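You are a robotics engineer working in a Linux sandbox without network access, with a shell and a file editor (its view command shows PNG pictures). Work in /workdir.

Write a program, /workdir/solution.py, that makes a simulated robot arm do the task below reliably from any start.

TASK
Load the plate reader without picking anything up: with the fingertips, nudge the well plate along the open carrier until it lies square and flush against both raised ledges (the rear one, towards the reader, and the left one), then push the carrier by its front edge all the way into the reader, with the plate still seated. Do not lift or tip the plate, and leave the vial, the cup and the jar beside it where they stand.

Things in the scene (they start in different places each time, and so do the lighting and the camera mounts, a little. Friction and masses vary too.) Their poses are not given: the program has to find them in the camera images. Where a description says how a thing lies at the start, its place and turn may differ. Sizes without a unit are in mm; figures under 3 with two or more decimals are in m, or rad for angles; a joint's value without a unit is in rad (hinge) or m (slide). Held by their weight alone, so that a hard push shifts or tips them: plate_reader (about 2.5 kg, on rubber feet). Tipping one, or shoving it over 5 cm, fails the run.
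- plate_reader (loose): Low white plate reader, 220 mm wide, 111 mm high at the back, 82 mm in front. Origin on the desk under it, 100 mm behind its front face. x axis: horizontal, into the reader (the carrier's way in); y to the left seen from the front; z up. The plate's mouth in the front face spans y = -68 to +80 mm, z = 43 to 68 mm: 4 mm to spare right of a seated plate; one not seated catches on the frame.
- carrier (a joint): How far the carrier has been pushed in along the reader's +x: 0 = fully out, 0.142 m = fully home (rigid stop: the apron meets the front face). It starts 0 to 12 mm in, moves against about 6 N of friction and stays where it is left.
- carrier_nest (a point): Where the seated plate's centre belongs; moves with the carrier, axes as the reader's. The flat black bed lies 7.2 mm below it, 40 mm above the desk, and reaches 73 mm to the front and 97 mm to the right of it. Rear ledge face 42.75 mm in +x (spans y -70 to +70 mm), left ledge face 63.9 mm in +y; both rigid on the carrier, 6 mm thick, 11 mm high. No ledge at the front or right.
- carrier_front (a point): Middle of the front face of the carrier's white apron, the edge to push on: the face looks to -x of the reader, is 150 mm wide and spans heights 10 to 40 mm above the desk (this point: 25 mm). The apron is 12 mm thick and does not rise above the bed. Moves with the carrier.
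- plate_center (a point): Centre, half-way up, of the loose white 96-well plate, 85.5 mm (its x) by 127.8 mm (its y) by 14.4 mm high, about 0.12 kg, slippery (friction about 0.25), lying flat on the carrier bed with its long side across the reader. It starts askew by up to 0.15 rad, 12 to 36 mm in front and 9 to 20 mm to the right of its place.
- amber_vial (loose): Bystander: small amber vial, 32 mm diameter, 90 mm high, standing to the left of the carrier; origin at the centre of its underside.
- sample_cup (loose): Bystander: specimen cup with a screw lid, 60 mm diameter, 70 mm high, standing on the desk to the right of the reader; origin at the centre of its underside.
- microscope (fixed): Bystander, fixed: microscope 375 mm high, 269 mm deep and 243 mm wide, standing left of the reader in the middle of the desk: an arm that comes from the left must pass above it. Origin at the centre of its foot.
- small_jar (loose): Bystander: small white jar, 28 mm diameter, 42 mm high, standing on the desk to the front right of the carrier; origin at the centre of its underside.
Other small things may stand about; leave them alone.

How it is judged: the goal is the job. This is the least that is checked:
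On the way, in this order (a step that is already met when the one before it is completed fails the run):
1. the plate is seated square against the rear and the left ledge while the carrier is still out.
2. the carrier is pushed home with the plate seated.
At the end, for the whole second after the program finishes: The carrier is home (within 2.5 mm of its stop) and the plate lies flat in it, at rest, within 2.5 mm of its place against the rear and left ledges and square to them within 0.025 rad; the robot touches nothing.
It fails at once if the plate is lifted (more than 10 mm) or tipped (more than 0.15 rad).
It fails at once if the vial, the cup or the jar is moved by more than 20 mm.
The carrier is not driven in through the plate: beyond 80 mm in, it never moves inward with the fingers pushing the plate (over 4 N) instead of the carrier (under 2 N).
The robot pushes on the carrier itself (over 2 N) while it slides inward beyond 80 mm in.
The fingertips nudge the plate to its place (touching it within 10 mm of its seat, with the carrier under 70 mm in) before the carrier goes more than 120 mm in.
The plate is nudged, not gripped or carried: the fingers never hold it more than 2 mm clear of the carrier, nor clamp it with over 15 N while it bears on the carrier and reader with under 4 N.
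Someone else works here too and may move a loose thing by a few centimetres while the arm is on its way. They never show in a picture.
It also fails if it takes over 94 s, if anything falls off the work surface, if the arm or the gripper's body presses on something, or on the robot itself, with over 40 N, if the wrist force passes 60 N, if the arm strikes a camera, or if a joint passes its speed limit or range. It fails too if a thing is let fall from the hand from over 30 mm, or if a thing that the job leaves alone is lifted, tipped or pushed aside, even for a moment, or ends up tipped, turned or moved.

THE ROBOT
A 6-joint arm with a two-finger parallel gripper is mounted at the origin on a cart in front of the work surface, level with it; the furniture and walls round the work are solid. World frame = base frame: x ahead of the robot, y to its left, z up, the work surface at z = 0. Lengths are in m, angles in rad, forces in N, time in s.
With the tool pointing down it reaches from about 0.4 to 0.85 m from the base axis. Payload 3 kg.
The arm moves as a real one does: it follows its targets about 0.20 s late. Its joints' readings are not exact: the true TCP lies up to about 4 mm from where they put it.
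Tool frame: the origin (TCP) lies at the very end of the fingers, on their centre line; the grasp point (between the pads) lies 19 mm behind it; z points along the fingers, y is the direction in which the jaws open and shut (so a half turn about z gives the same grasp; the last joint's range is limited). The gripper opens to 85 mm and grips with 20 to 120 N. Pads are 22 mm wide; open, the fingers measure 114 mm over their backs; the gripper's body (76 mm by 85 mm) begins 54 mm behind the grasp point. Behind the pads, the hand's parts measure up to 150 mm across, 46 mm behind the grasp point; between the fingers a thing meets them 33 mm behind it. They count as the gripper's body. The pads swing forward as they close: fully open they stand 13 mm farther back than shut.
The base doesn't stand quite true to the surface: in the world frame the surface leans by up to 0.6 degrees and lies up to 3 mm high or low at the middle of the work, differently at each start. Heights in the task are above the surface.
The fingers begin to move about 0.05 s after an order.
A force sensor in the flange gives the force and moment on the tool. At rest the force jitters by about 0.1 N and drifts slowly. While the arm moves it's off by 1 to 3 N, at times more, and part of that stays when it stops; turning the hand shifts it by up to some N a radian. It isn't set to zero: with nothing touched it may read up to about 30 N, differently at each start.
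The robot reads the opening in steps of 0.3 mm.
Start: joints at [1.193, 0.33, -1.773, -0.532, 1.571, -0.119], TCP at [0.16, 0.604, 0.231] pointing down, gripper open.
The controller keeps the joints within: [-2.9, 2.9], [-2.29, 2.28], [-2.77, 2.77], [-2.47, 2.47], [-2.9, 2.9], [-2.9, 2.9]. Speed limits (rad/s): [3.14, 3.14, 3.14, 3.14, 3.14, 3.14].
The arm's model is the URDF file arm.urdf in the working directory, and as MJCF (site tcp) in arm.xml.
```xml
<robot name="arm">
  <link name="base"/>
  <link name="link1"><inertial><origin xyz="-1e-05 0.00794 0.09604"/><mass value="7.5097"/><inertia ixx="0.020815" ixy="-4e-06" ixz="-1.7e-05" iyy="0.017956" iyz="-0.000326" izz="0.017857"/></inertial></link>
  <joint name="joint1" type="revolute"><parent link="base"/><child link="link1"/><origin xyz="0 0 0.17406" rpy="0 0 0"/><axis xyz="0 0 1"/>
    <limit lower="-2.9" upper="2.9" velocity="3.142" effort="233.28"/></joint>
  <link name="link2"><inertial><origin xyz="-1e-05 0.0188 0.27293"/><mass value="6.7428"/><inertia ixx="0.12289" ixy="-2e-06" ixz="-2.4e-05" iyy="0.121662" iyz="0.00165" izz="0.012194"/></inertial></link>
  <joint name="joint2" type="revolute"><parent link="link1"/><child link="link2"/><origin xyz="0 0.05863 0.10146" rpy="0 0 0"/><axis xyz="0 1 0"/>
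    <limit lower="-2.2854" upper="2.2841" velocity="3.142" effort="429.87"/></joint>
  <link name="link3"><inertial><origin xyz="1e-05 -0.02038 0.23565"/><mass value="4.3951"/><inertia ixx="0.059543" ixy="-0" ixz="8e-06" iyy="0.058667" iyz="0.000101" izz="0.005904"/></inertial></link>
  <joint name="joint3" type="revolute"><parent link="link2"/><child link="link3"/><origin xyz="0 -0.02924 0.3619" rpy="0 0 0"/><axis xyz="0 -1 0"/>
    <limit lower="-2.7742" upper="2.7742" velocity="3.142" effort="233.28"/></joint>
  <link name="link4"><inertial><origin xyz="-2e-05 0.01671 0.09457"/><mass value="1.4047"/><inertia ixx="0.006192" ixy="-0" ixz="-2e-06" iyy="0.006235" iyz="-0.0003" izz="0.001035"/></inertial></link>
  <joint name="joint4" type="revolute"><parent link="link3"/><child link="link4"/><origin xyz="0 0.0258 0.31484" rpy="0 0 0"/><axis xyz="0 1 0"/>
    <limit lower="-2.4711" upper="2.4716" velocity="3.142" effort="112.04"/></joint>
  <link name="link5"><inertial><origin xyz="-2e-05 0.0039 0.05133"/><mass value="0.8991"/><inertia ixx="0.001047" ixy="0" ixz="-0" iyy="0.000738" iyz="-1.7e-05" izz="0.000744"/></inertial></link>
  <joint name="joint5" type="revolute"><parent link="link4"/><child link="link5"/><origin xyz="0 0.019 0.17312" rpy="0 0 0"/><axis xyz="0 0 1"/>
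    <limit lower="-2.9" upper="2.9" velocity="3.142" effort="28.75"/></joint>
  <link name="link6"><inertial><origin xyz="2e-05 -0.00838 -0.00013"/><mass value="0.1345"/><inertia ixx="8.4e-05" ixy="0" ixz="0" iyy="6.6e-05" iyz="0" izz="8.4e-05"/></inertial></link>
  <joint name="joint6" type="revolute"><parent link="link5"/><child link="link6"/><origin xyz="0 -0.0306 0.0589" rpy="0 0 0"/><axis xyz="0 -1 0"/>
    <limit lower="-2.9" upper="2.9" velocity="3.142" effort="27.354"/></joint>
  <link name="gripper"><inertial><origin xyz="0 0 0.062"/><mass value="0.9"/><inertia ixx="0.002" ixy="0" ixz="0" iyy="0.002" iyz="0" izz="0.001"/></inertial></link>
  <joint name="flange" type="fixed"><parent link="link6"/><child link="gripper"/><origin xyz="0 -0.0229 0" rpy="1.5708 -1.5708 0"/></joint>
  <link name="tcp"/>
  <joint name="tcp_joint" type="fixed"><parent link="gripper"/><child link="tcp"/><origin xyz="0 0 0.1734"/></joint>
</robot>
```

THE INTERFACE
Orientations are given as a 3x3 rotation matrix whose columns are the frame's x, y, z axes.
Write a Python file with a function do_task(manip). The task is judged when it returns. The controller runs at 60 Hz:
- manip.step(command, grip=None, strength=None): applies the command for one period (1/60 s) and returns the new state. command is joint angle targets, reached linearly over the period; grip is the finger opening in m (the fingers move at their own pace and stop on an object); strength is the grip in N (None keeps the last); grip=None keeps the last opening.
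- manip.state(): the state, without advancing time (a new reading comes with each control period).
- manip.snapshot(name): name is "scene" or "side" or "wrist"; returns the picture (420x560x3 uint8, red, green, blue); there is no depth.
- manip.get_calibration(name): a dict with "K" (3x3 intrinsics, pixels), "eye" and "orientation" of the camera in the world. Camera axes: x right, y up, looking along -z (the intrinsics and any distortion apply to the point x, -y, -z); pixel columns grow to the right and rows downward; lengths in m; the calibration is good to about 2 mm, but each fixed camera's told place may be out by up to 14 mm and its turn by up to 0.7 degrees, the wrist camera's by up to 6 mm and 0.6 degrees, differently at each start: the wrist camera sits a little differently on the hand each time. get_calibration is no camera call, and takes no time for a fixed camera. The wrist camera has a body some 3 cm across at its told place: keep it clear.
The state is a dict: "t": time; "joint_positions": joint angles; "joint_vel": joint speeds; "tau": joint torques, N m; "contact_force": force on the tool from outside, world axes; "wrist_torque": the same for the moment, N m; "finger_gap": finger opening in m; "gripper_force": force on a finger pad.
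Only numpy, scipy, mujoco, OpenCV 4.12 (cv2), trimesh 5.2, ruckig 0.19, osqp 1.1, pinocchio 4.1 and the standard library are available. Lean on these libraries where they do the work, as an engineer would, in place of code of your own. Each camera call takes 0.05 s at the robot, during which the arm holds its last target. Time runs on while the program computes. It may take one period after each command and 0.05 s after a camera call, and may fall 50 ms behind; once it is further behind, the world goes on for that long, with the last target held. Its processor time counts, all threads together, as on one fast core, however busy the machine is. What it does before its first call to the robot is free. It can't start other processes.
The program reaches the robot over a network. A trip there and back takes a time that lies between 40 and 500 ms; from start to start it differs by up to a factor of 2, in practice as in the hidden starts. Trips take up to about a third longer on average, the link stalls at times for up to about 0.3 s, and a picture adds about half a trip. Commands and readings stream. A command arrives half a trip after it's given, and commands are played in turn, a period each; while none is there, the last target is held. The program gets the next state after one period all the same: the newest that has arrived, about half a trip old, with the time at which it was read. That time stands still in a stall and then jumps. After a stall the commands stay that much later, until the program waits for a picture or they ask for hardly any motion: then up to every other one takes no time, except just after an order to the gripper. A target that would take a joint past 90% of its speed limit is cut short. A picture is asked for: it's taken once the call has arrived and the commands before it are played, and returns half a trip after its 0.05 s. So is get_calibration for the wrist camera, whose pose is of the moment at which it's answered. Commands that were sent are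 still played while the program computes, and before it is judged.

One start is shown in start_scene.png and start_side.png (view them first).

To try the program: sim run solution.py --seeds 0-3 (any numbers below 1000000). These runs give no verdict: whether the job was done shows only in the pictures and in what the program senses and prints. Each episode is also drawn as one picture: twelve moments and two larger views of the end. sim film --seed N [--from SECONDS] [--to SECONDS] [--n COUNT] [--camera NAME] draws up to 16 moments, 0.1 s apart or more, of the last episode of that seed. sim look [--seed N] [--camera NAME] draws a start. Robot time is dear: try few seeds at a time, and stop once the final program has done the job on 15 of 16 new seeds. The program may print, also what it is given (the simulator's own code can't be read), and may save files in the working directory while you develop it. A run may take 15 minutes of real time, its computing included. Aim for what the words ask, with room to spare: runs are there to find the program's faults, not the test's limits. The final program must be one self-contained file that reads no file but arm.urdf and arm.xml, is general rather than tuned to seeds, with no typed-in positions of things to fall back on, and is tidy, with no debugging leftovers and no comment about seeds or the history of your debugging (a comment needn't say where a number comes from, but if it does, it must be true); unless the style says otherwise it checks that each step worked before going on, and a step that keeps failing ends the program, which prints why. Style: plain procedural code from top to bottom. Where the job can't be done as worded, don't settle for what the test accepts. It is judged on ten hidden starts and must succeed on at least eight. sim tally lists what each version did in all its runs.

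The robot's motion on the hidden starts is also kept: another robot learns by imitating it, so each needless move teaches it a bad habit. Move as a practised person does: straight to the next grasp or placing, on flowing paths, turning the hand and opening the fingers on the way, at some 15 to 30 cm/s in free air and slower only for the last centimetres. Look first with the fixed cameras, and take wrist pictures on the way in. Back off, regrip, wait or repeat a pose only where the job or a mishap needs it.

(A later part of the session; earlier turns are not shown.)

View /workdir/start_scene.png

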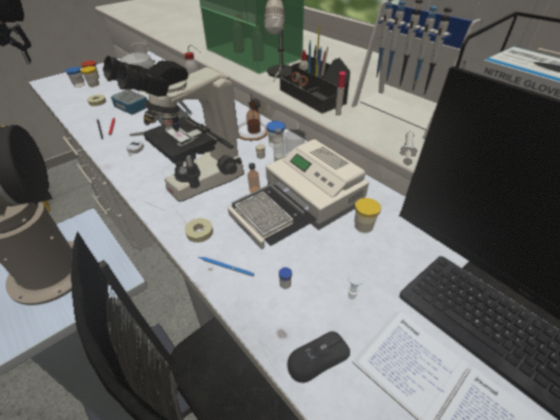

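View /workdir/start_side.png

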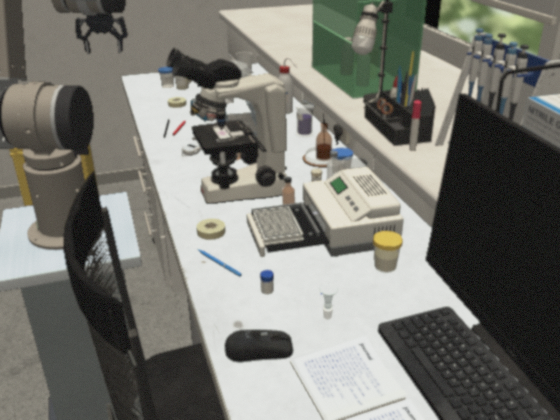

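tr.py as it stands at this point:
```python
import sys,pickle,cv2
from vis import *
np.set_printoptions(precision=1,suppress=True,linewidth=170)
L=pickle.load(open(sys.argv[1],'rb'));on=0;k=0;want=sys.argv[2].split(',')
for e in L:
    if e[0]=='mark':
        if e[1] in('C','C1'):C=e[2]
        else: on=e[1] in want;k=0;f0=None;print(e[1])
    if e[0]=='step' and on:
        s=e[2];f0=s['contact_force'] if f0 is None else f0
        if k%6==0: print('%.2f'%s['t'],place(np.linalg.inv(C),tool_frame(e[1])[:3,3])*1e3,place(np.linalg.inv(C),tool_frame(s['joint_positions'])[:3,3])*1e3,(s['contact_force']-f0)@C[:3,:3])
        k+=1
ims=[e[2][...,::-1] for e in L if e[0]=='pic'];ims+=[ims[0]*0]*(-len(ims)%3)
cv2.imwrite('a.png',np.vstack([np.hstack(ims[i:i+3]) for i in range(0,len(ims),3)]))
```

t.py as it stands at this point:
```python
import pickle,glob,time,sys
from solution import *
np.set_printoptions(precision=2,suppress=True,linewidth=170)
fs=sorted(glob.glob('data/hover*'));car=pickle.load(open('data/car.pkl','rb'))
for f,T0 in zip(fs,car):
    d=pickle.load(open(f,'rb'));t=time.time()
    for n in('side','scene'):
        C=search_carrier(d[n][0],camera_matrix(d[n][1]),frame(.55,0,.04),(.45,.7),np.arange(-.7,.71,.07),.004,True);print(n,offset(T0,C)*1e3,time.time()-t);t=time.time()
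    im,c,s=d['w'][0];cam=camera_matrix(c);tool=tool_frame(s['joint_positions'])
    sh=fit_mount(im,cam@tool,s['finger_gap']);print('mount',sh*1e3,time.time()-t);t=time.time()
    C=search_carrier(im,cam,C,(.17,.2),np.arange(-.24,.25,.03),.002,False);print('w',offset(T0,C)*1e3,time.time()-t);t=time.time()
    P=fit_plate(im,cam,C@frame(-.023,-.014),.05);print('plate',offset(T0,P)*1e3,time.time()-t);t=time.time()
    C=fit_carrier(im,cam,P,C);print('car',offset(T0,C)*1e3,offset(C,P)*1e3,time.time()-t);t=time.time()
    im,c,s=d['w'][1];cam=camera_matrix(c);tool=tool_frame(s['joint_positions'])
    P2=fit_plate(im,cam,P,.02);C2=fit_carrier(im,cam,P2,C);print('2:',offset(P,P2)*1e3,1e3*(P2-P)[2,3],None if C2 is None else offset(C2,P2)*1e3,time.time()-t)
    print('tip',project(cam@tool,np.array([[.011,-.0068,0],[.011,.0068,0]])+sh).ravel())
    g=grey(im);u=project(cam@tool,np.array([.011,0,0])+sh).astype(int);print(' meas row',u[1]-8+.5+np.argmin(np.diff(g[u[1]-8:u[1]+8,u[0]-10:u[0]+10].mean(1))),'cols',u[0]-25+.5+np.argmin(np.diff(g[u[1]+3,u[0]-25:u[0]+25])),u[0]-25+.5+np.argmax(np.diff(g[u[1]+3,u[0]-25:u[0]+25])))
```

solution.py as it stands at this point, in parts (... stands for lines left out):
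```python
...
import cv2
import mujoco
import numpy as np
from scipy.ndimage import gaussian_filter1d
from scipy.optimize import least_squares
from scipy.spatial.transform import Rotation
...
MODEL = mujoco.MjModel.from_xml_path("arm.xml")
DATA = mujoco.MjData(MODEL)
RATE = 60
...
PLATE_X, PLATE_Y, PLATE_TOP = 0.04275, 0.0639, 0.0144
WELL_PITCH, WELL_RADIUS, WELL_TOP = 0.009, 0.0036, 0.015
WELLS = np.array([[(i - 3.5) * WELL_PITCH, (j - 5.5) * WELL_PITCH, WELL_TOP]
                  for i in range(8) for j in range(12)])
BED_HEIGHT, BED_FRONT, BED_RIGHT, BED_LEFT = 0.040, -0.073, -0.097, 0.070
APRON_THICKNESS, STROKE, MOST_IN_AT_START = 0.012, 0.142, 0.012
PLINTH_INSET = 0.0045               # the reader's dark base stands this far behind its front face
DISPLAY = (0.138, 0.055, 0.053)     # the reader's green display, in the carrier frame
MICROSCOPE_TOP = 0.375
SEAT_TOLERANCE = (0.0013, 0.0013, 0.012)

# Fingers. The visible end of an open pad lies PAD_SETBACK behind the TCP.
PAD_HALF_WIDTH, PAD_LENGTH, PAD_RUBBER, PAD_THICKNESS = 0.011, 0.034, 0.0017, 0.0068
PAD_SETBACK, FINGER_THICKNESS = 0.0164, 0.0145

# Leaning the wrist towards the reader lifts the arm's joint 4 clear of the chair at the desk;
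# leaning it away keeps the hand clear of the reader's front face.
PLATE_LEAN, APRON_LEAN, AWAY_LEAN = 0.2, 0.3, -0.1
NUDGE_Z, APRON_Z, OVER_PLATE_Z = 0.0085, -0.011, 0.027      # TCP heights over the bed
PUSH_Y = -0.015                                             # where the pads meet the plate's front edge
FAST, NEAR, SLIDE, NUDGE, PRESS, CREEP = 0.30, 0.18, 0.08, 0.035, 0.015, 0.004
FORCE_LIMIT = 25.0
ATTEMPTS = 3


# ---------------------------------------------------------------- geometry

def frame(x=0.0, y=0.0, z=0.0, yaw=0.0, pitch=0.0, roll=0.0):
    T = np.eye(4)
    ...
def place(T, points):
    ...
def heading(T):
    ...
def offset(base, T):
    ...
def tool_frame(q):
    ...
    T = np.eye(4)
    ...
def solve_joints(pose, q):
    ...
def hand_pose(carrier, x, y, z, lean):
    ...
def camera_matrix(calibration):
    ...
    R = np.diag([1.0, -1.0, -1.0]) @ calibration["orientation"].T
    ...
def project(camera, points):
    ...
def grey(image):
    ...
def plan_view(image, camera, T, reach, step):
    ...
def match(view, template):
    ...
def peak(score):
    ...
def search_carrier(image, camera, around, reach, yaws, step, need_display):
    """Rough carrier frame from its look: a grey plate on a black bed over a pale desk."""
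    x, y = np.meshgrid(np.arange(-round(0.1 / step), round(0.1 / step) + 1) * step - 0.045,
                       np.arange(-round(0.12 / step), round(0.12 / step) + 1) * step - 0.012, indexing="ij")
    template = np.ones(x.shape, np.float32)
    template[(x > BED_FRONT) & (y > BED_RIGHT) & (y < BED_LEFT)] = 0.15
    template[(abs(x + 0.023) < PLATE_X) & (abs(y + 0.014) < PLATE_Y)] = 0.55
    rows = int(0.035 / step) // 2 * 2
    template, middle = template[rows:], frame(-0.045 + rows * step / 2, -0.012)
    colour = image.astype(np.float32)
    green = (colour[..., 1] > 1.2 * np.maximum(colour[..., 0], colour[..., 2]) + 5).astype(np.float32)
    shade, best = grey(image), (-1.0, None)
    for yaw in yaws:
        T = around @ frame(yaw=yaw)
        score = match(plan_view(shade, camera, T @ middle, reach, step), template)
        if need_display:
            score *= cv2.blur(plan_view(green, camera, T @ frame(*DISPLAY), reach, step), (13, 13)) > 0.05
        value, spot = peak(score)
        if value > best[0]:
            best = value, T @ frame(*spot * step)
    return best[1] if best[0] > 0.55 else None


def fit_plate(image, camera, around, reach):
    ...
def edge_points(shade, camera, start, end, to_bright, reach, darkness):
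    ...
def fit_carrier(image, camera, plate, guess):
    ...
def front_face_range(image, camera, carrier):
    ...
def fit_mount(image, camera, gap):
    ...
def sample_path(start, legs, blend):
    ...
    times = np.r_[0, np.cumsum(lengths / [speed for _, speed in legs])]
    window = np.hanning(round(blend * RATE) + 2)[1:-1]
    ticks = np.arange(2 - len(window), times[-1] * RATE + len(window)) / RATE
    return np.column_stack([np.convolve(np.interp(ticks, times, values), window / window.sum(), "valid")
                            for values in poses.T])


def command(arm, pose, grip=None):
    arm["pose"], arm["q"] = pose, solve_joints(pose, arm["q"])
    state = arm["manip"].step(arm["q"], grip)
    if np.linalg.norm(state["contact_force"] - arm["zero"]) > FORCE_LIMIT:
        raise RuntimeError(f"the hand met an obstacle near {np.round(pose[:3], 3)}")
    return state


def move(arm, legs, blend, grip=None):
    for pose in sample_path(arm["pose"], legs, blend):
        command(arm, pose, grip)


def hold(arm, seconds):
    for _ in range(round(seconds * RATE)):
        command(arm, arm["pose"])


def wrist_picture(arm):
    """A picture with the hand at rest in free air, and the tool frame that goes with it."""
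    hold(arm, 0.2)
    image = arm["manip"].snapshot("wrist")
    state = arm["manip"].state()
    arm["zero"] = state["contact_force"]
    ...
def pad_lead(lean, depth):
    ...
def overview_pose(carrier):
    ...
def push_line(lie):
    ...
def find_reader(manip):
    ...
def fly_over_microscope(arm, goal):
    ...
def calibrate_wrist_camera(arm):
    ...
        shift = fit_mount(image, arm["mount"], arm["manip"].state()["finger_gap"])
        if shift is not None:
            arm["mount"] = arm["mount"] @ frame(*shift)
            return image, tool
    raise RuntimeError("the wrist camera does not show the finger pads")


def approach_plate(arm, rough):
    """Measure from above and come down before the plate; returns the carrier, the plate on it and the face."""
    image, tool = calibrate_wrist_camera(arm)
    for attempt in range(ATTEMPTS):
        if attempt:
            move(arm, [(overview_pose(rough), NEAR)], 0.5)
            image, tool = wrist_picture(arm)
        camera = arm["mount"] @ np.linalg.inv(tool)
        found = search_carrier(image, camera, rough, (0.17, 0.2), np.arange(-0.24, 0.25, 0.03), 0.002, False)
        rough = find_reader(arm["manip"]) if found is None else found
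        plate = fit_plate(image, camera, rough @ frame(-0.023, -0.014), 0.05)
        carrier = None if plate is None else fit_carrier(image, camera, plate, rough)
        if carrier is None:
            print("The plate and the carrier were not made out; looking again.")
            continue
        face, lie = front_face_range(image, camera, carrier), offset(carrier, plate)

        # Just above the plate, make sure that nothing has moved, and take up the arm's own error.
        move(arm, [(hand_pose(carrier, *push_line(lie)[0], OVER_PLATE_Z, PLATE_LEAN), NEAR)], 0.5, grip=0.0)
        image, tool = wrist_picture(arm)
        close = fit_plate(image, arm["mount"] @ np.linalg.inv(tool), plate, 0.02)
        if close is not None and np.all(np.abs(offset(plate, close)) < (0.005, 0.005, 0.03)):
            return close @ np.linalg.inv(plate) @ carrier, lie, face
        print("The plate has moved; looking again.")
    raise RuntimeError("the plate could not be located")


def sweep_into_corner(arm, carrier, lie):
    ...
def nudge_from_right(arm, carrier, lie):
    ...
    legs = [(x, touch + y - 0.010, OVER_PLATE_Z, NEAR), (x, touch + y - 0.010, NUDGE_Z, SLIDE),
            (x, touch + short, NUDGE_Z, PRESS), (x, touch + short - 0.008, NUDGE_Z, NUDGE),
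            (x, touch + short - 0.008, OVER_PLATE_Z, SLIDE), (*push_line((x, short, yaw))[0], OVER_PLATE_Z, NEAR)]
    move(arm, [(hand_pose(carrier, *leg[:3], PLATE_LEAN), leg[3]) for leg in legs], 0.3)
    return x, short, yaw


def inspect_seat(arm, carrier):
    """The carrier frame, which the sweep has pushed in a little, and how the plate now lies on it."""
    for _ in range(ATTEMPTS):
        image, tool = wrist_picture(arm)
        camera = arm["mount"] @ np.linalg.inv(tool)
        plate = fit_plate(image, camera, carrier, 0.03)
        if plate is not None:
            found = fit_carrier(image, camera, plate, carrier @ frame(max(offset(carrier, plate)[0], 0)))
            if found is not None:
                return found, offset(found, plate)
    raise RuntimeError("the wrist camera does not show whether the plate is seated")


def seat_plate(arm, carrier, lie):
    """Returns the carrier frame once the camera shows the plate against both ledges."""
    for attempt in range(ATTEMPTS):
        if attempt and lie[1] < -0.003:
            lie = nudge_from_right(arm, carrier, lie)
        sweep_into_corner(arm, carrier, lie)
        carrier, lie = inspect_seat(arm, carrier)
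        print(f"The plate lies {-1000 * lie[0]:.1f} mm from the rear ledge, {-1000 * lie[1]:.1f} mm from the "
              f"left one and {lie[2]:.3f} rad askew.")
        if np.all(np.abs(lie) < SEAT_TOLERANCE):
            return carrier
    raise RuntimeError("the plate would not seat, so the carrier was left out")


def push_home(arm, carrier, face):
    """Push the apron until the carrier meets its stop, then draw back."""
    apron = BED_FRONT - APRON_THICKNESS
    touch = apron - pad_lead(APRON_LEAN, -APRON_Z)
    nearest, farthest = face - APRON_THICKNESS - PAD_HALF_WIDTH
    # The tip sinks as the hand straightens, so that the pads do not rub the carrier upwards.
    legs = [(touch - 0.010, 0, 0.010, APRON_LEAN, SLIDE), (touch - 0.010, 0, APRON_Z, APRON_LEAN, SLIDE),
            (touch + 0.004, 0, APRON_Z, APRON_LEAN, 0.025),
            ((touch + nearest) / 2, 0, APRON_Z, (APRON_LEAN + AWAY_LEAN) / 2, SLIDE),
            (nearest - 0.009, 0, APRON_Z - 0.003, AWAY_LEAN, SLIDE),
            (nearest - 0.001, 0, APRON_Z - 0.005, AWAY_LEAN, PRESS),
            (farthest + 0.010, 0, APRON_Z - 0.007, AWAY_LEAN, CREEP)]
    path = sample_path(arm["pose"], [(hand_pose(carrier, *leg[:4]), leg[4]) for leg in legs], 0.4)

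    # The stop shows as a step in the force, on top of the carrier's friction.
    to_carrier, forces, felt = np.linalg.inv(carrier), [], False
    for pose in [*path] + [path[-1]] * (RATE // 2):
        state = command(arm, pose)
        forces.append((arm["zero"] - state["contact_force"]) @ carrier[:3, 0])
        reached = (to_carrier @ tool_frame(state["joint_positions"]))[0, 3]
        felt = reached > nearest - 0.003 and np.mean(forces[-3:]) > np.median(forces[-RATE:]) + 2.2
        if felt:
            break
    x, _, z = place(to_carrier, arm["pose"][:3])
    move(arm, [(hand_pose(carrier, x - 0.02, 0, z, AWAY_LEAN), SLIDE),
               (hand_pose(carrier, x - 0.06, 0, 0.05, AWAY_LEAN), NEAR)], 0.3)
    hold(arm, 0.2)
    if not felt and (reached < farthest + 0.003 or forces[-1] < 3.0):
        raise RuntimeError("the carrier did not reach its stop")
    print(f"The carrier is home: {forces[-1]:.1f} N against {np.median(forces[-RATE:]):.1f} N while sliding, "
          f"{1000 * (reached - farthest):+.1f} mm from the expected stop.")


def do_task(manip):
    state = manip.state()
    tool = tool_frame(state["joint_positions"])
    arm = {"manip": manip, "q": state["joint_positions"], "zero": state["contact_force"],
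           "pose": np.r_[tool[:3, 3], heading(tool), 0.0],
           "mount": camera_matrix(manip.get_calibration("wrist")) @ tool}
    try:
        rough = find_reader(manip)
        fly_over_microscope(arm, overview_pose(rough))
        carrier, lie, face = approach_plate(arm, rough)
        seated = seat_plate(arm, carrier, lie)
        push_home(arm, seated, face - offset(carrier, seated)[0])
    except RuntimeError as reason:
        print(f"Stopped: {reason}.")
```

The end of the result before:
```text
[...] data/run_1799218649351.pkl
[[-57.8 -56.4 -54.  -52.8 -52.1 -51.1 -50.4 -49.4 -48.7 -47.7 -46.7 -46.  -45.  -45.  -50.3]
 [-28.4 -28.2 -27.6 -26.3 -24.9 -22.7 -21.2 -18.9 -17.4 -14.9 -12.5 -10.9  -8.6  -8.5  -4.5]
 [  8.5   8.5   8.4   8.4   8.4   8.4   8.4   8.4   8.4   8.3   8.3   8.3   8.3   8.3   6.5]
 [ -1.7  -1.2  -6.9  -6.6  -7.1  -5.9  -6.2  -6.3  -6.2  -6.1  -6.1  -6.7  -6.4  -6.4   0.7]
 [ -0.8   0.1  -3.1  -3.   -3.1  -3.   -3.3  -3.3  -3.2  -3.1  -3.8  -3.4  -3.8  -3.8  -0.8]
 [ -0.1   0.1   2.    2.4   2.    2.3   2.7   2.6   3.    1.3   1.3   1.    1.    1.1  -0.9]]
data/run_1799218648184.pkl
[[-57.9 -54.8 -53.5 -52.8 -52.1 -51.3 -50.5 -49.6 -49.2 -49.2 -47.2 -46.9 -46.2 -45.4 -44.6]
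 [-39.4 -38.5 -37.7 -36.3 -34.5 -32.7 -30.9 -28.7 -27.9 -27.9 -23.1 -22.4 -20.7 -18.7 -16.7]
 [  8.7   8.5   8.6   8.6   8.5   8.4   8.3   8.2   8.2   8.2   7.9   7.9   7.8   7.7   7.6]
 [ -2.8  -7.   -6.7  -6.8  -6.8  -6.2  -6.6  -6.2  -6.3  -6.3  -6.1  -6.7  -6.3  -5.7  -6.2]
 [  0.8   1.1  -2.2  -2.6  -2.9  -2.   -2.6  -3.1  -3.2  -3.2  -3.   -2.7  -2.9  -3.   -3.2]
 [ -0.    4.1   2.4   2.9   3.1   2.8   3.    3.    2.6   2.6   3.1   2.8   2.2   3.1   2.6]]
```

```bash
cd /workdir; python tr.py data/run_1799218645999.pkl home | tail -22;python tr.py data/run_1799218648500.pkl home | tail -26
```

View /workdir/pics/film_23_0.png

```text
15.62 [ -8.9   0.  -12.4] [-56.8  -0.8 -12.1] [-6.4  0.2  2.2]
15.75 [ -1.4   0.  -12.8] [-46.8  -0.8 -12.4] [-7.  -0.1  0.2]
15.85 [  6.1   0.  -13.2] [-39.3  -0.8 -12.6] [-7.8  0.2  0.5]
15.94 [ 13.5   0.  -13.6] [-32.3  -0.8 -12.8] [-7.4  0.9  0.7]
16.00 [ 19.6   0.  -14. ] [-27.8  -0.7 -13. ] [-7.5  0.6  2.1]
16.10 [ 23.    0.  -14.3] [-20.1  -0.7 -13.3] [-7.   1.3  3.1]
16.24 [ 24.6   0.  -14.7] [ -9.1  -0.7 -13.7] [-7.2  1.6  5.8]
16.35 [ 26.1   0.  -15.1] [ -0.7  -0.7 -14. ] [-7.6  1.7  7.3]
16.38 [ 27.6   0.  -15.4] [  1.8  -0.7 -14.1] [-7.7  1.9  7.3]
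16.48 [ 28.9   0.  -15.8] [  9.1  -0.7 -14.3] [-6.8  2.7  8.3]
16.64 [ 29.9   0.  -16. ] [ 17.9  -0.7 -14.8] [-7.1  2.3  9.5]
16.74 [ 30.4   0.  -16.1] [ 21.1  -0.8 -15.1] [-6.6  1.8  9.7]
16.79 [ 30.8   0.  -16.2] [ 22.3  -0.8 -15.2] [-6.6  1.2  9.2]
16.93 [ 31.2   0.  -16.2] [ 24.9  -0.9 -15.6] [-5.9  0.9  9.4]
17.02 [ 31.6   0.  -16.3] [ 26.8  -0.9 -15.6] [-6.6  1.4  9.9]
17.12 [ 32.    0.  -16.4] [ 28.3  -1.  -15.6] [-6.4  2.1  8.9]
17.24 [ 32.4   0.  -16.5] [ 29.6  -1.  -15.5] [-6.3  2.3  7. ]
17.34 [ 32.8   0.  -16.5] [ 30.3  -1.  -15.5] [-6.2  2.4  5.7]
17.40 [ 33.2   0.  -16.6] [ 30.7  -1.  -15.5] [-6.6  2.2  5.3]
17.50 [ 33.6   0.  -16.7] [ 31.2  -1.  -15.4] [-6.5  1.9  4.1]
17.65 [ 33.7   0.  -16.7] [ 31.7  -1.  -15.5] [-14.7   2.8   7. ]
17.75 [ 31.5   0.  -16.7] [ 31.8  -1.  -15.7] [-21.6   3.8  13.5]
16.18 [ 31.    0.  -15.2] [  6.2  -0.7 -14.4] [-10.1  -0.2   5.4]
16.28 [ 32.4   0.  -15.5] [ 13.5  -0.7 -14.7] [-9.1 -0.3  5.7]
16.38 [ 33.7   0.  -15.9] [ 19.4  -0.7 -15. ] [-8.8 -1.   5.7]
16.48 [ 34.5   0.  -16. ] [ 23.3  -0.7 -15.4] [-9.2 -1.2  5.2]
16.56 [ 34.9   0.  -16.1] [ 25.4  -0.7 -15.7] [-8.9 -0.8  4.7]
16.66 [ 35.3   0.  -16.2] [ 27.5  -0.6 -16. ] [-9.  -0.5  5.4]
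16.76 [ 35.7   0.  -16.3] [ 29.4  -0.7 -16.2] [-9.  -0.4  5.8]
16.88 [ 36.1   0.  -16.3] [ 31.4  -0.7 -16.2] [-8.9  0.4  4.7]
16.97 [ 36.5   0.  -16.4] [ 32.6  -0.7 -16.2] [-8.8  0.4  4.3]
17.07 [ 36.9   0.  -16.5] [ 33.5  -0.7 -16.1] [-9.   0.9  3.1]
17.19 [ 37.3   0.  -16.6] [ 34.3  -0.7 -16.1] [-8.8  1.8  2. ]
17.26 [ 37.7   0.  -16.6] [ 34.7  -0.7 -16.1] [-9.   1.3  1.7]
17.35 [ 38.1   0.  -16.7] [ 35.1  -0.8 -16.1] [-10.5   2.    1.2]
17.49 [ 38.    0.  -16.7] [ 35.4  -0.8 -16.2] [-20.3   3.7   7.5]
17.55 [ 35.2   0.  -16.7] [ 35.6  -0.9 -16.1] [-17.8   2.7   4.9]
17.68 [ 28.2   0.  -16.7] [ 36.2  -1.  -16.1] [-17.4   1.5   4.8]
17.79 [ 20.    0.  -14.7] [ 36.6  -1.1 -16.2] [-18.8   2.    6.9]
17.88 [11.2  0.  -4.8] [ 36.9  -1.2 -16.2] [-19.3   1.5   7.6]
17.98 [ 2.   0.  10.3] [ 37.   -1.2 -16.2] [-19.    1.7   7.8]
18.09 [-7.2  0.  25.7] [ 36.6  -0.9 -16.5] [-3.  -2.1  1.4]
18.18 [-16.1   0.   40.4] [ 33.1   1.8 -18.4] [-1.1 -0.7 -0.7]
18.28 [-21.1   0.   48.8] [ 24.5   3.2 -17. ] [-1.5  0.1 -1.7]
18.39 [-21.8   0.   50. ] [16.2  1.6 -6.2] [-1.1 -0.4 -2.5]
18.48 [-21.8   0.   50. ] [9.1 0.6 6.2] [-2.3 -0.3 -1.4]
18.58 [-21.8   0.   50. ] [ 0.3  0.3 20.2] [-2.2 -0.1 -1.9]
end
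```

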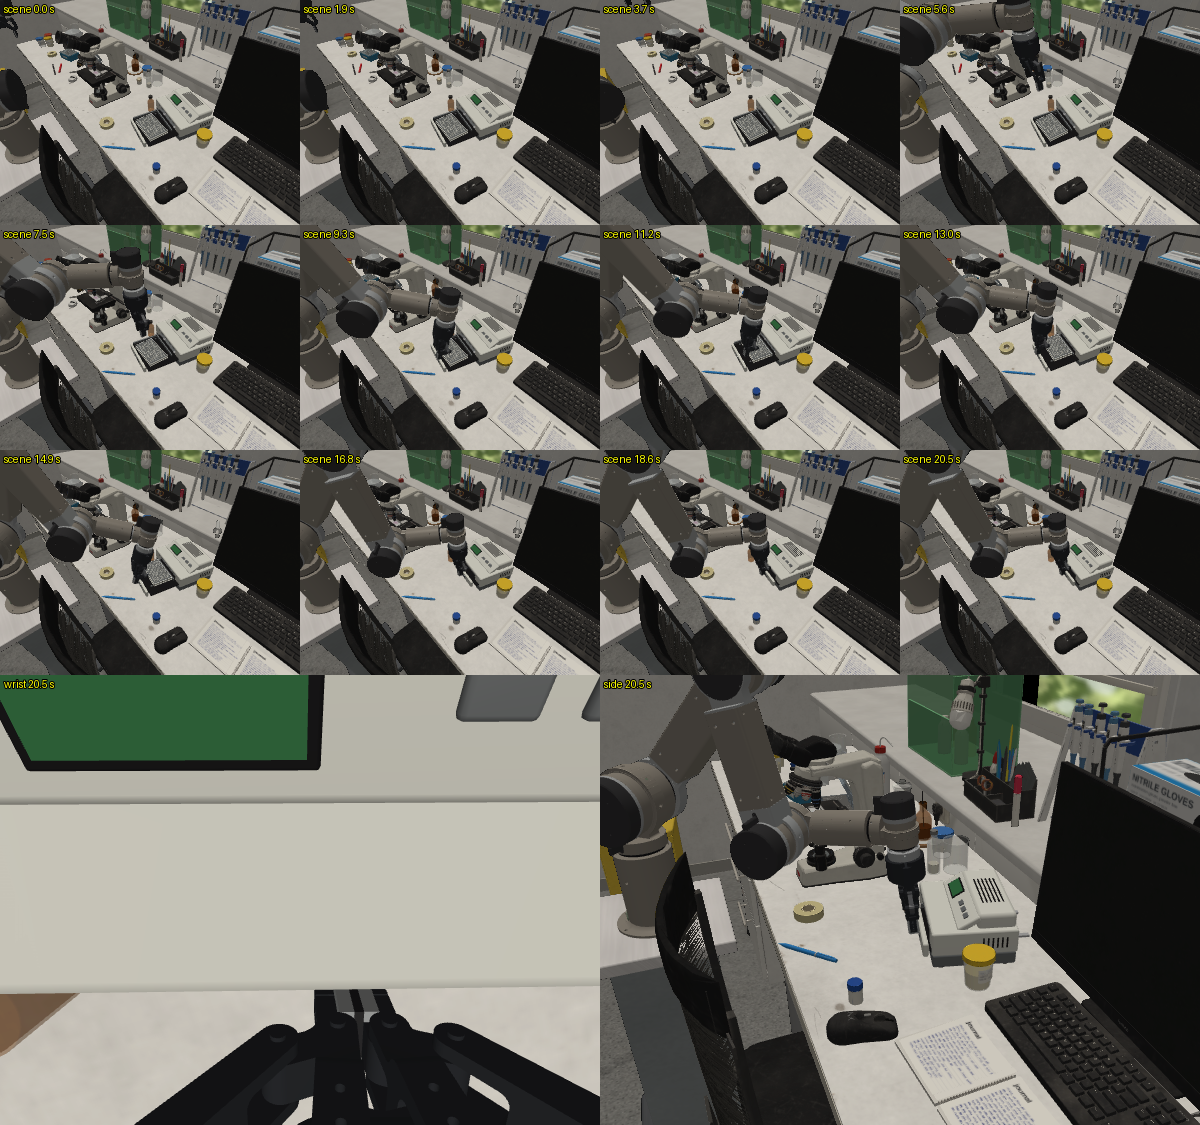

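```bash
cd /workdir; python - <<'E'
s=open('solution.py').read()
def rep(a,b):
    global s
    assert s.count(a)==1,a
    s=s.replace(a,b)
def between(a,b,t):
    global s
    s=s[:s.index(a)]+t+s[s.index(b):]
between("def command(","def hold(",'''def command(arm, pose, grip=None):
    """Send one pose; returns the newest state and the force on the hand."""
    arm["pose"], arm["q"] = pose, solve_joints(pose, arm["q"])
    state = arm["manip"].step(arm["q"], grip)
    return state, state["contact_force"] - arm["zero"]


def move(arm, legs, blend, grip=None, limit=FORCE_LIMIT):
    """Follow the legs; at an obstacle, back off along the same way and give up."""
    path = sample_path(arm["pose"], legs, blend)
    for count, pose in enumerate(path):
        _, force = command(arm, pose, grip)
        if np.linalg.norm(force) > limit:
            for earlier in path[count::-1][:2 * RATE]:
                command(arm, earlier)
            raise RuntimeError(f"the hand met an obstacle near {np.round(pose[:3], 3)}")


''')
rep('''    template[(abs(x + 0.023) < PLATE_X) & (abs(y + 0.014) < PLATE_Y)] = 0.55
''','''    plate = (abs(x - USUAL_LIE[0]) < PLATE_X) & (abs(y - USUAL_LIE[1]) < PLATE_Y)
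    template = np.maximum(template, 0.55 * cv2.GaussianBlur(plate.astype(np.float32), (0, 0), 0.008 / step))
''')
rep("MICROSCOPE_TOP = 0.375\n","USUAL_LIE = (-0.024, -0.014)        # middle of the range in which the plate starts on the carrier\nMICROSCOPE_TOP = 0.375\n")
between("def approach_plate","        camera = arm[\"mount\"] @ np.linalg.inv(tool)\n        found = search",'''def approach_plate(arm, rough, picture):
    """Measure from above and come down before the plate; returns the carrier, the plate on it and the face."""
    for attempt in range(ATTEMPTS):
        if attempt or picture is None:
            move(arm, [(overview_pose(rough), NEAR)], 0.5)
            picture = wrist_picture(arm)
        image, tool = picture
''')
rep("rough @ frame(-0.023, -0.014)","rough @ frame(*USUAL_LIE)")
between("def inspect_seat","def push_home",'''def inspect_seat(arm, carrier):
    """The carrier frame, which the sweep has pushed in a little, and how the plate lies on it; or None."""
    image, tool = wrist_picture(arm)
    camera = arm["mount"] @ np.linalg.inv(tool)
    plate = fit_plate(image, camera, carrier, 0.03)
    if plate is None:
        return None
    found = fit_carrier(image, camera, plate, carrier @ frame(np.clip(offset(carrier, plate)[0], 0, 0.015)))
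    return None if found is None else (found, offset(found, plate))


def seat_plate(arm, carrier, picture):
    """Returns the carrier frame and the front face's range once the plate is seen against both ledges."""
    seen = None
    for _ in range(ATTEMPTS):
        if seen is None:
            carrier, lie, face = approach_plate(arm, carrier, picture)
        elif lie[1] < -0.003:
            lie = nudge_from_right(arm, carrier, lie)
        sweep_into_corner(arm, carrier, lie)
        seen, picture = inspect_seat(arm, carrier), None
        if seen is None:
            print("The plate or the carrier is not where it should be; looking again.")
            continue
        face = face - offset(carrier, seen[0])[0]
        carrier, lie = seen
        print(f"The plate lies {-1000 * lie[0]:.1f} mm from the rear ledge, {-1000 * lie[1]:.1f} mm from the "
              f"left one and {abs(lie[2]):.3f} rad askew.")
        if np.all(np.abs(lie) < SEAT_TOLERANCE):
            return carrier, face
    raise RuntimeError("the plate would not seat, so the carrier was left out")


''')
rep('''        state = command(arm, pose)
        forces.append((arm["zero"] - state["contact_force"]) @ carrier[:3, 0])''','''        state, force = command(arm, pose)
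        forces.append(-force @ carrier[:3, 0])''')
rep("        if felt:\n","        if felt or np.linalg.norm(force) > FORCE_LIMIT:\n")
rep("0.05, AWAY_LEAN), NEAR)], 0.3)","0.05, AWAY_LEAN), NEAR)], 0.3, limit=np.inf)")
rep("APRON_Z - 0.003, AWAY","APRON_Z - 0.0025, AWAY");rep("APRON_Z - 0.005, AWAY","APRON_Z - 0.004, AWAY");rep("APRON_Z - 0.007, AWAY","APRON_Z - 0.005, AWAY")
rep("0.015, 0.004\n","0.015, 0.003\n")
rep('''        carrier, lie, face = approach_plate(arm, rough)
        seated = seat_plate(arm, carrier, lie)
        push_home(arm, seated, face - offset(carrier, seated)[0])
''','''        picture = calibrate_wrist_camera(arm)
        carrier, face = seat_plate(arm, rough, picture)
        push_home(arm, carrier, face)
''')
open('solution.py','w').write(s)
E
sed -i 's/^from solution import \*/from solution import */; s/frame(-.023,-.014)/frame(*USUAL_LIE)/' t.py; python t.py | grep -E '^(side|scene|w|car)'
cat > fa.py <<'E'

# first sweep only presses; second inspection is discarded
_n=[0,0];_s2=sweep_into_corner;_i2=inspect_seat
def sweep_into_corner(arm,c,l):
    _n[0]+=1
    if _n[0]>1: return _s2(arm,c,l)
    st,(fl,y)=push_line(l);y=st[1]
    move(arm,[(hand_pose(c,*g[:3],PLATE_LEAN),g[3]) for g in [(*st,NUDGE_Z,SLIDE),(fl-.002,y,NUDGE_Z,NUDGE),(fl+.002,y,NUDGE_Z,PRESS),(fl-.008,y,NUDGE_Z,NUDGE),(fl-.036,PUSH_Y,OVER_PLATE_Z,NEAR)]],.3)
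def inspect_seat(arm,c):
    _n[1]+=1;r=_i2(arm,c)
    if _n[1]==2: print('discarding',r and r[1]*1e3);return None
    return r
E
cat solution.py wrap.py fa.py > dev.py; sim run dev.py --seeds 0,8 | tee o.txt
```

```text
side [  3.55 -26.39 -53.93] 0.09347200393676758
scene [ 3.41 -5.69 16.07] 0.08867263793945312
w [-2.47 -0.3  16.07] 0.1505732536315918
car [-0.31 -0.27 -0.01] [-22.72 -11.51 114.6 ] 0.014780998229980469
side [ 4.82 18.07 54.21] 0.0891270637512207
scene [ -8.62   9.27 -15.79] 0.08356237411499023
w [-1.78 -0.24 14.21] 0.14395880699157715
car [-0.55 -0.27  0.12] [-22.57 -18.32  31.93] 0.014798164367675781
side [-3.9  -6.86 -2.77] 0.08904194831848145
scene [ 1.45  3.54 -2.77] 0.1104581356048584
w [-2.14 -1.94 -2.77] 0.14350295066833496
car [-0.25 -0.43 -0.36] [-23.   -13.73 112.76] 0.014939069747924805
side [  2.55 -22.51 -16.62] 0.08410477638244629
scene [ -8.2   -1.75 -16.62] 0.08466744422912598
w [-2.04 -0.33 13.39] 0.1422560214996338
car [-0.53 -0.16  0.9 ] [-20.1  -15.32 169.67] 0.014804363250732422
seed 0: ran (33.81 s, 0.4 s of it while the program computed)
  peaks (forces smoothed over 0.04 s; joint_speed as a share of its limit): {'wrist_N': 24.29, 'joint_speed': 0.36}
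  printed:
    The plate lies 10.2 mm from the rear ledge, 10.6 mm from the left one and 0.166 rad askew.
    lie [-10.16  -7.61 166.26] C [ 460.51 -287.48   44.28] -0.28040158984549235
    discarding [-0.24 -0.2   0.14]
    The plate or the carrier is not where it should be; looking again.
    lie [ 0.03 -0.39 -1.25] C [ 469.17 -291.32   43.04] -0.2786525937960514
    The plate lies 0.2 mm from the rear ledge, 0.2 mm from the left one and 0.000 rad askew.
    face [57.27 69.27]
    Stopped: the carrier did not reach its stop.
    data/run_1799218776707.pkl
seed 8: ran (36.23 s, 0.54 s of it while the program computed)
  peaks (forces smoothed over 0.04 s; joint_speed as a share of its limit): {'wrist_N': 10.95, 'joint_speed': 0.35}
  printed:
    The plate lies 0.3 mm from the rear ledge, 14.5 mm from the left one and 0.000 rad askew.
    lie [-0.28 -0.51  0.27] C [ 435.38 -284.08   43.3 ] -0.06987445650436137
    discarding [-0.31 -4.85  0.04]
    The plate or the carrier is not where it should be; looking again.
    The plate has moved; looking again.
    lie [-0.03 -5.17 -2.92] C [ 442.97 -284.61   41.04] -0.06450709462905387
    The plate lies 0.3 mm from the rear ledge, 0.6 mm from the left one and 0.001 rad askew.
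    face [48.07 48.07]
    The carrier is home: 11.0 N against 7.8 N while sliding, -0.7 mm from the expected stop.
    data/run_1799218779648.pkl
seed 0 drawn, picture: /workdir/pics/film_25_0.png
seed 8 drawn, picture: /workdir/pics/film_25_8.png
2 run
```

```bash
cd /workdir; cat > t4.py <<'E'
import sys,pickle
from solution import *
np.set_printoptions(precision=1,suppress=True,linewidth=170)
L=pickle.load(open(sys.argv[1],'rb'));C=[e for e in L if e[0]=='mark' and e[1]=='C'][0][2]
cal=[e for e in L if e[0]=='cal'];mount=camera_matrix(cal[0][2])@tool_frame(cal[0][3]['joint_positions']);n=0;k=0
for e in L:
    if e[0]=='pic' and e[1]=='wrist':
        n+=1;im,s=e[2:];f0=s['contact_force']
        if n==1: mount=mount@frame(*fit_mount(im,mount,s['finger_gap']))
        P=fit_plate(im,mount@np.linalg.inv(tool_frame(s['joint_positions'])),C,.04);print('pic',n,s['t'],None if P is None else (offset(C,P)*1e3,place(np.linalg.inv(C),P[:3,3])[2]*1e3))
    if e[0]=='step' and n==3:
        k+=1
        if k%9==0:s=e[2];print(place(np.linalg.inv(C),tool_frame(e[1])[:3,3])*1e3,place(np.linalg.inv(C),tool_frame(s['joint_positions'])[:3,3])*1e3,(s['contact_force']-f0)@C[:3,:3])
E
python t4.py data/run_1799218779648.pkl; python tr.py data/run_1799218779648.pkl x >/dev/null
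```

View /workdir/a.png

```text
pic 1 6.2333 (array([-28.3, -16. , -19.9]), np.float64(-3.227920262089172))
pic 2 8.2333 (array([-26.5, -17. , -14.7]), np.float64(-1.546155618060499))
pic 3 11.325 (array([ -0.3, -14.5,   0.3]), np.float64(0.0003507094278043521))
[-84.2 -19.8  25.5] [-87.3 -16.1  25.4] [-0.2  0.1 -0.2]
[-67.5 -36.4  25.8] [-87.4 -16.   25.4] [-0.1 -0.1 -0.2]
[-48.3 -55.3  26.2] [-87.5 -16.1  25.4] [ 0.1 -0.3 -0.1]
[-29.1 -74.3  26.5] [-77.3 -26.5  27.7] [-0.8  0.   0.8]
[-10.2 -93.1  26.7] [-65.  -38.6  28.1] [-0.4  0.  -0.1]
[  -0.6 -102.6   20.9] [-44.8 -58.5  28.5] [-0.9  0.4  0.7]
[  -0.3 -102.6   10.7] [-30.1 -73.1  28.9] [-1.   1.   0.7]
[  -0.3 -100.8    8.5] [-12.3 -90.6  28.2] [ 0.3 -0.4  1.4]
[ -0.3 -98.5   8.5] [ -3.7 -99.6  18.4] [-0.5 -0.6  0.4]
[ -0.3 -96.3   8.5] [  -2.6 -100.5   11.5] [-0.3 -0.4  1.2]
[ -0.3 -94.    8.5] [  -2.  -101.1    9.6] [-0.4  0.1  0.7]
[ -0.3 -91.8   8.5] [  -1.1 -101.9    9.9] [-0.4 -0.1  0.4]
[ -0.3 -89.5   8.5] [ -0.3 -99.4   9.4] [-0.2 -0.5  0.4]
[ -0.3 -87.3   8.5] [ -0.9 -94.8   7.1] [-0.2 -0.7  1. ]
[ -0.3 -85.    8.5] [ -1.3 -91.4   5.9] [-0.1 -0.4  0.7]
[ -0.3 -82.8   8.5] [ -1.  -89.9   6.9] [-0.4 -0.2  0.4]
[ -0.3 -80.5   8.5] [ -0.6 -87.    8. ] [-0.2 -0.8  0.7]
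[ -0.3 -80.8   8.5] [ -0.4 -84.6   8.3] [-0.6 -0.5  0.5]
[ -0.3 -85.4   9.3] [ -0.4 -82.6   8.4] [-0.5 -1.1  0.3]
[ -0.3 -86.9  17.7] [ -0.3 -81.1   8.5] [-0.5 -0.9  0.9]
[ -5.9 -81.3  26.2] [ -0.3 -81.1   8.5] [-0.1 -1.   0.5]
[-23.7 -63.5  27. ] [  0.3 -81.6  10.6] [-0.1 -0.  -0.1]
[-42.8 -44.4  27. ] [  0.3 -82.8  19.1] [-0.5  0.1 -1.2]
[-61.  -26.2  27. ] [-10.1 -75.   25.9] [ 0.  -1.   0.2]
[-67.4 -19.8  27. ] [-24.3 -62.7  26.9] [-0.3 -0.6  1. ]
[-67.4 -19.7  26.4] [-44.7 -44.9  27.4] [ 0.1 -0.5  0. ]
[-67.4 -19.7  18.3] [-60.1 -31.5  27.4] [-0.5  0.3 -0.1]
[-66.2 -19.2   9.5] [-65.8 -25.4  27.3] [-0.6  0.1  1.4]
[-61.7 -17.4   8.5] [-66.2 -22.8  26.2] [-0.1 -0.2  1.2]
[-57.2 -15.6   8.5] [-66.1 -21.1  18.5] [-0.2 -0.6  1.2]
[-54.4 -15.2   8.5] [-65.2 -18.2  10.7] [-0.5 -0.8  0.3]
[-52.4 -14.7   8.5] [-62.4 -14.9   7.6] [-0.8 -0.8  0.3]
[-51.  -13.1   8.5] [-57.4 -15.5   8.8] [-0.9 -0.5  1. ]
[-49.8 -11.2   8.5] [-53.9 -15.3   8.9] [-1.2 -0.4  0.1]
[-48.5  -9.3   8.5] [-52.4 -14.4   8.7] [-7.  -3.   3.3]
[-47.3  -7.5   8.5] [-51.2 -13.2   8.7] [-6.6 -2.9  3.5]
[-47.9  -6.1   8.5] [-50.2 -11.8   8.7] [-6.9 -3.3  3.4]
[-52.8  -6.    8.5] [-48.8  -9.8   8.7] [-6.6 -3.6  4.2]
[-64.3  -8.3  13.3] [-48.   -8.4   8.6] [-6.6 -3.1  4.3]
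[-83.6 -13.7  24.3] [-47.9  -8.3   8.6] [-6.4 -3.1  4. ]
[-88.3 -15.   27. ] [-53.5  -3.9   7.2] [ 0.  -0.2  0.4]
[-88.3 -15.   27. ] [-66.   -7.1  14.9] [-0.9 -0.6  0.1]
pic 4 18.05 (array([ 5. , -5.5,  1.6]), np.float64(-1.206224655580748))
pic 5 19.85 (array([ 8. , -6.2, -0.4]), np.float64(1.3817944760153509))
pic 6 21.7583 (array([ 7., -5.,  2.]), np.float64(-3.9008538946017497))
pic 7 23.525 (array([ 6.6, -5.6, -1. ]), np.float64(0.357545655627671))
pic 8 25.4167 (array([ 7.6, -5.1,  2.5]), np.float64(-2.2541292204098298))
pic 9 28.7583 (array([13.4, -1.6,  1.2]), np.float64(-0.48766621367481167))
pic 10 34.475 None
```

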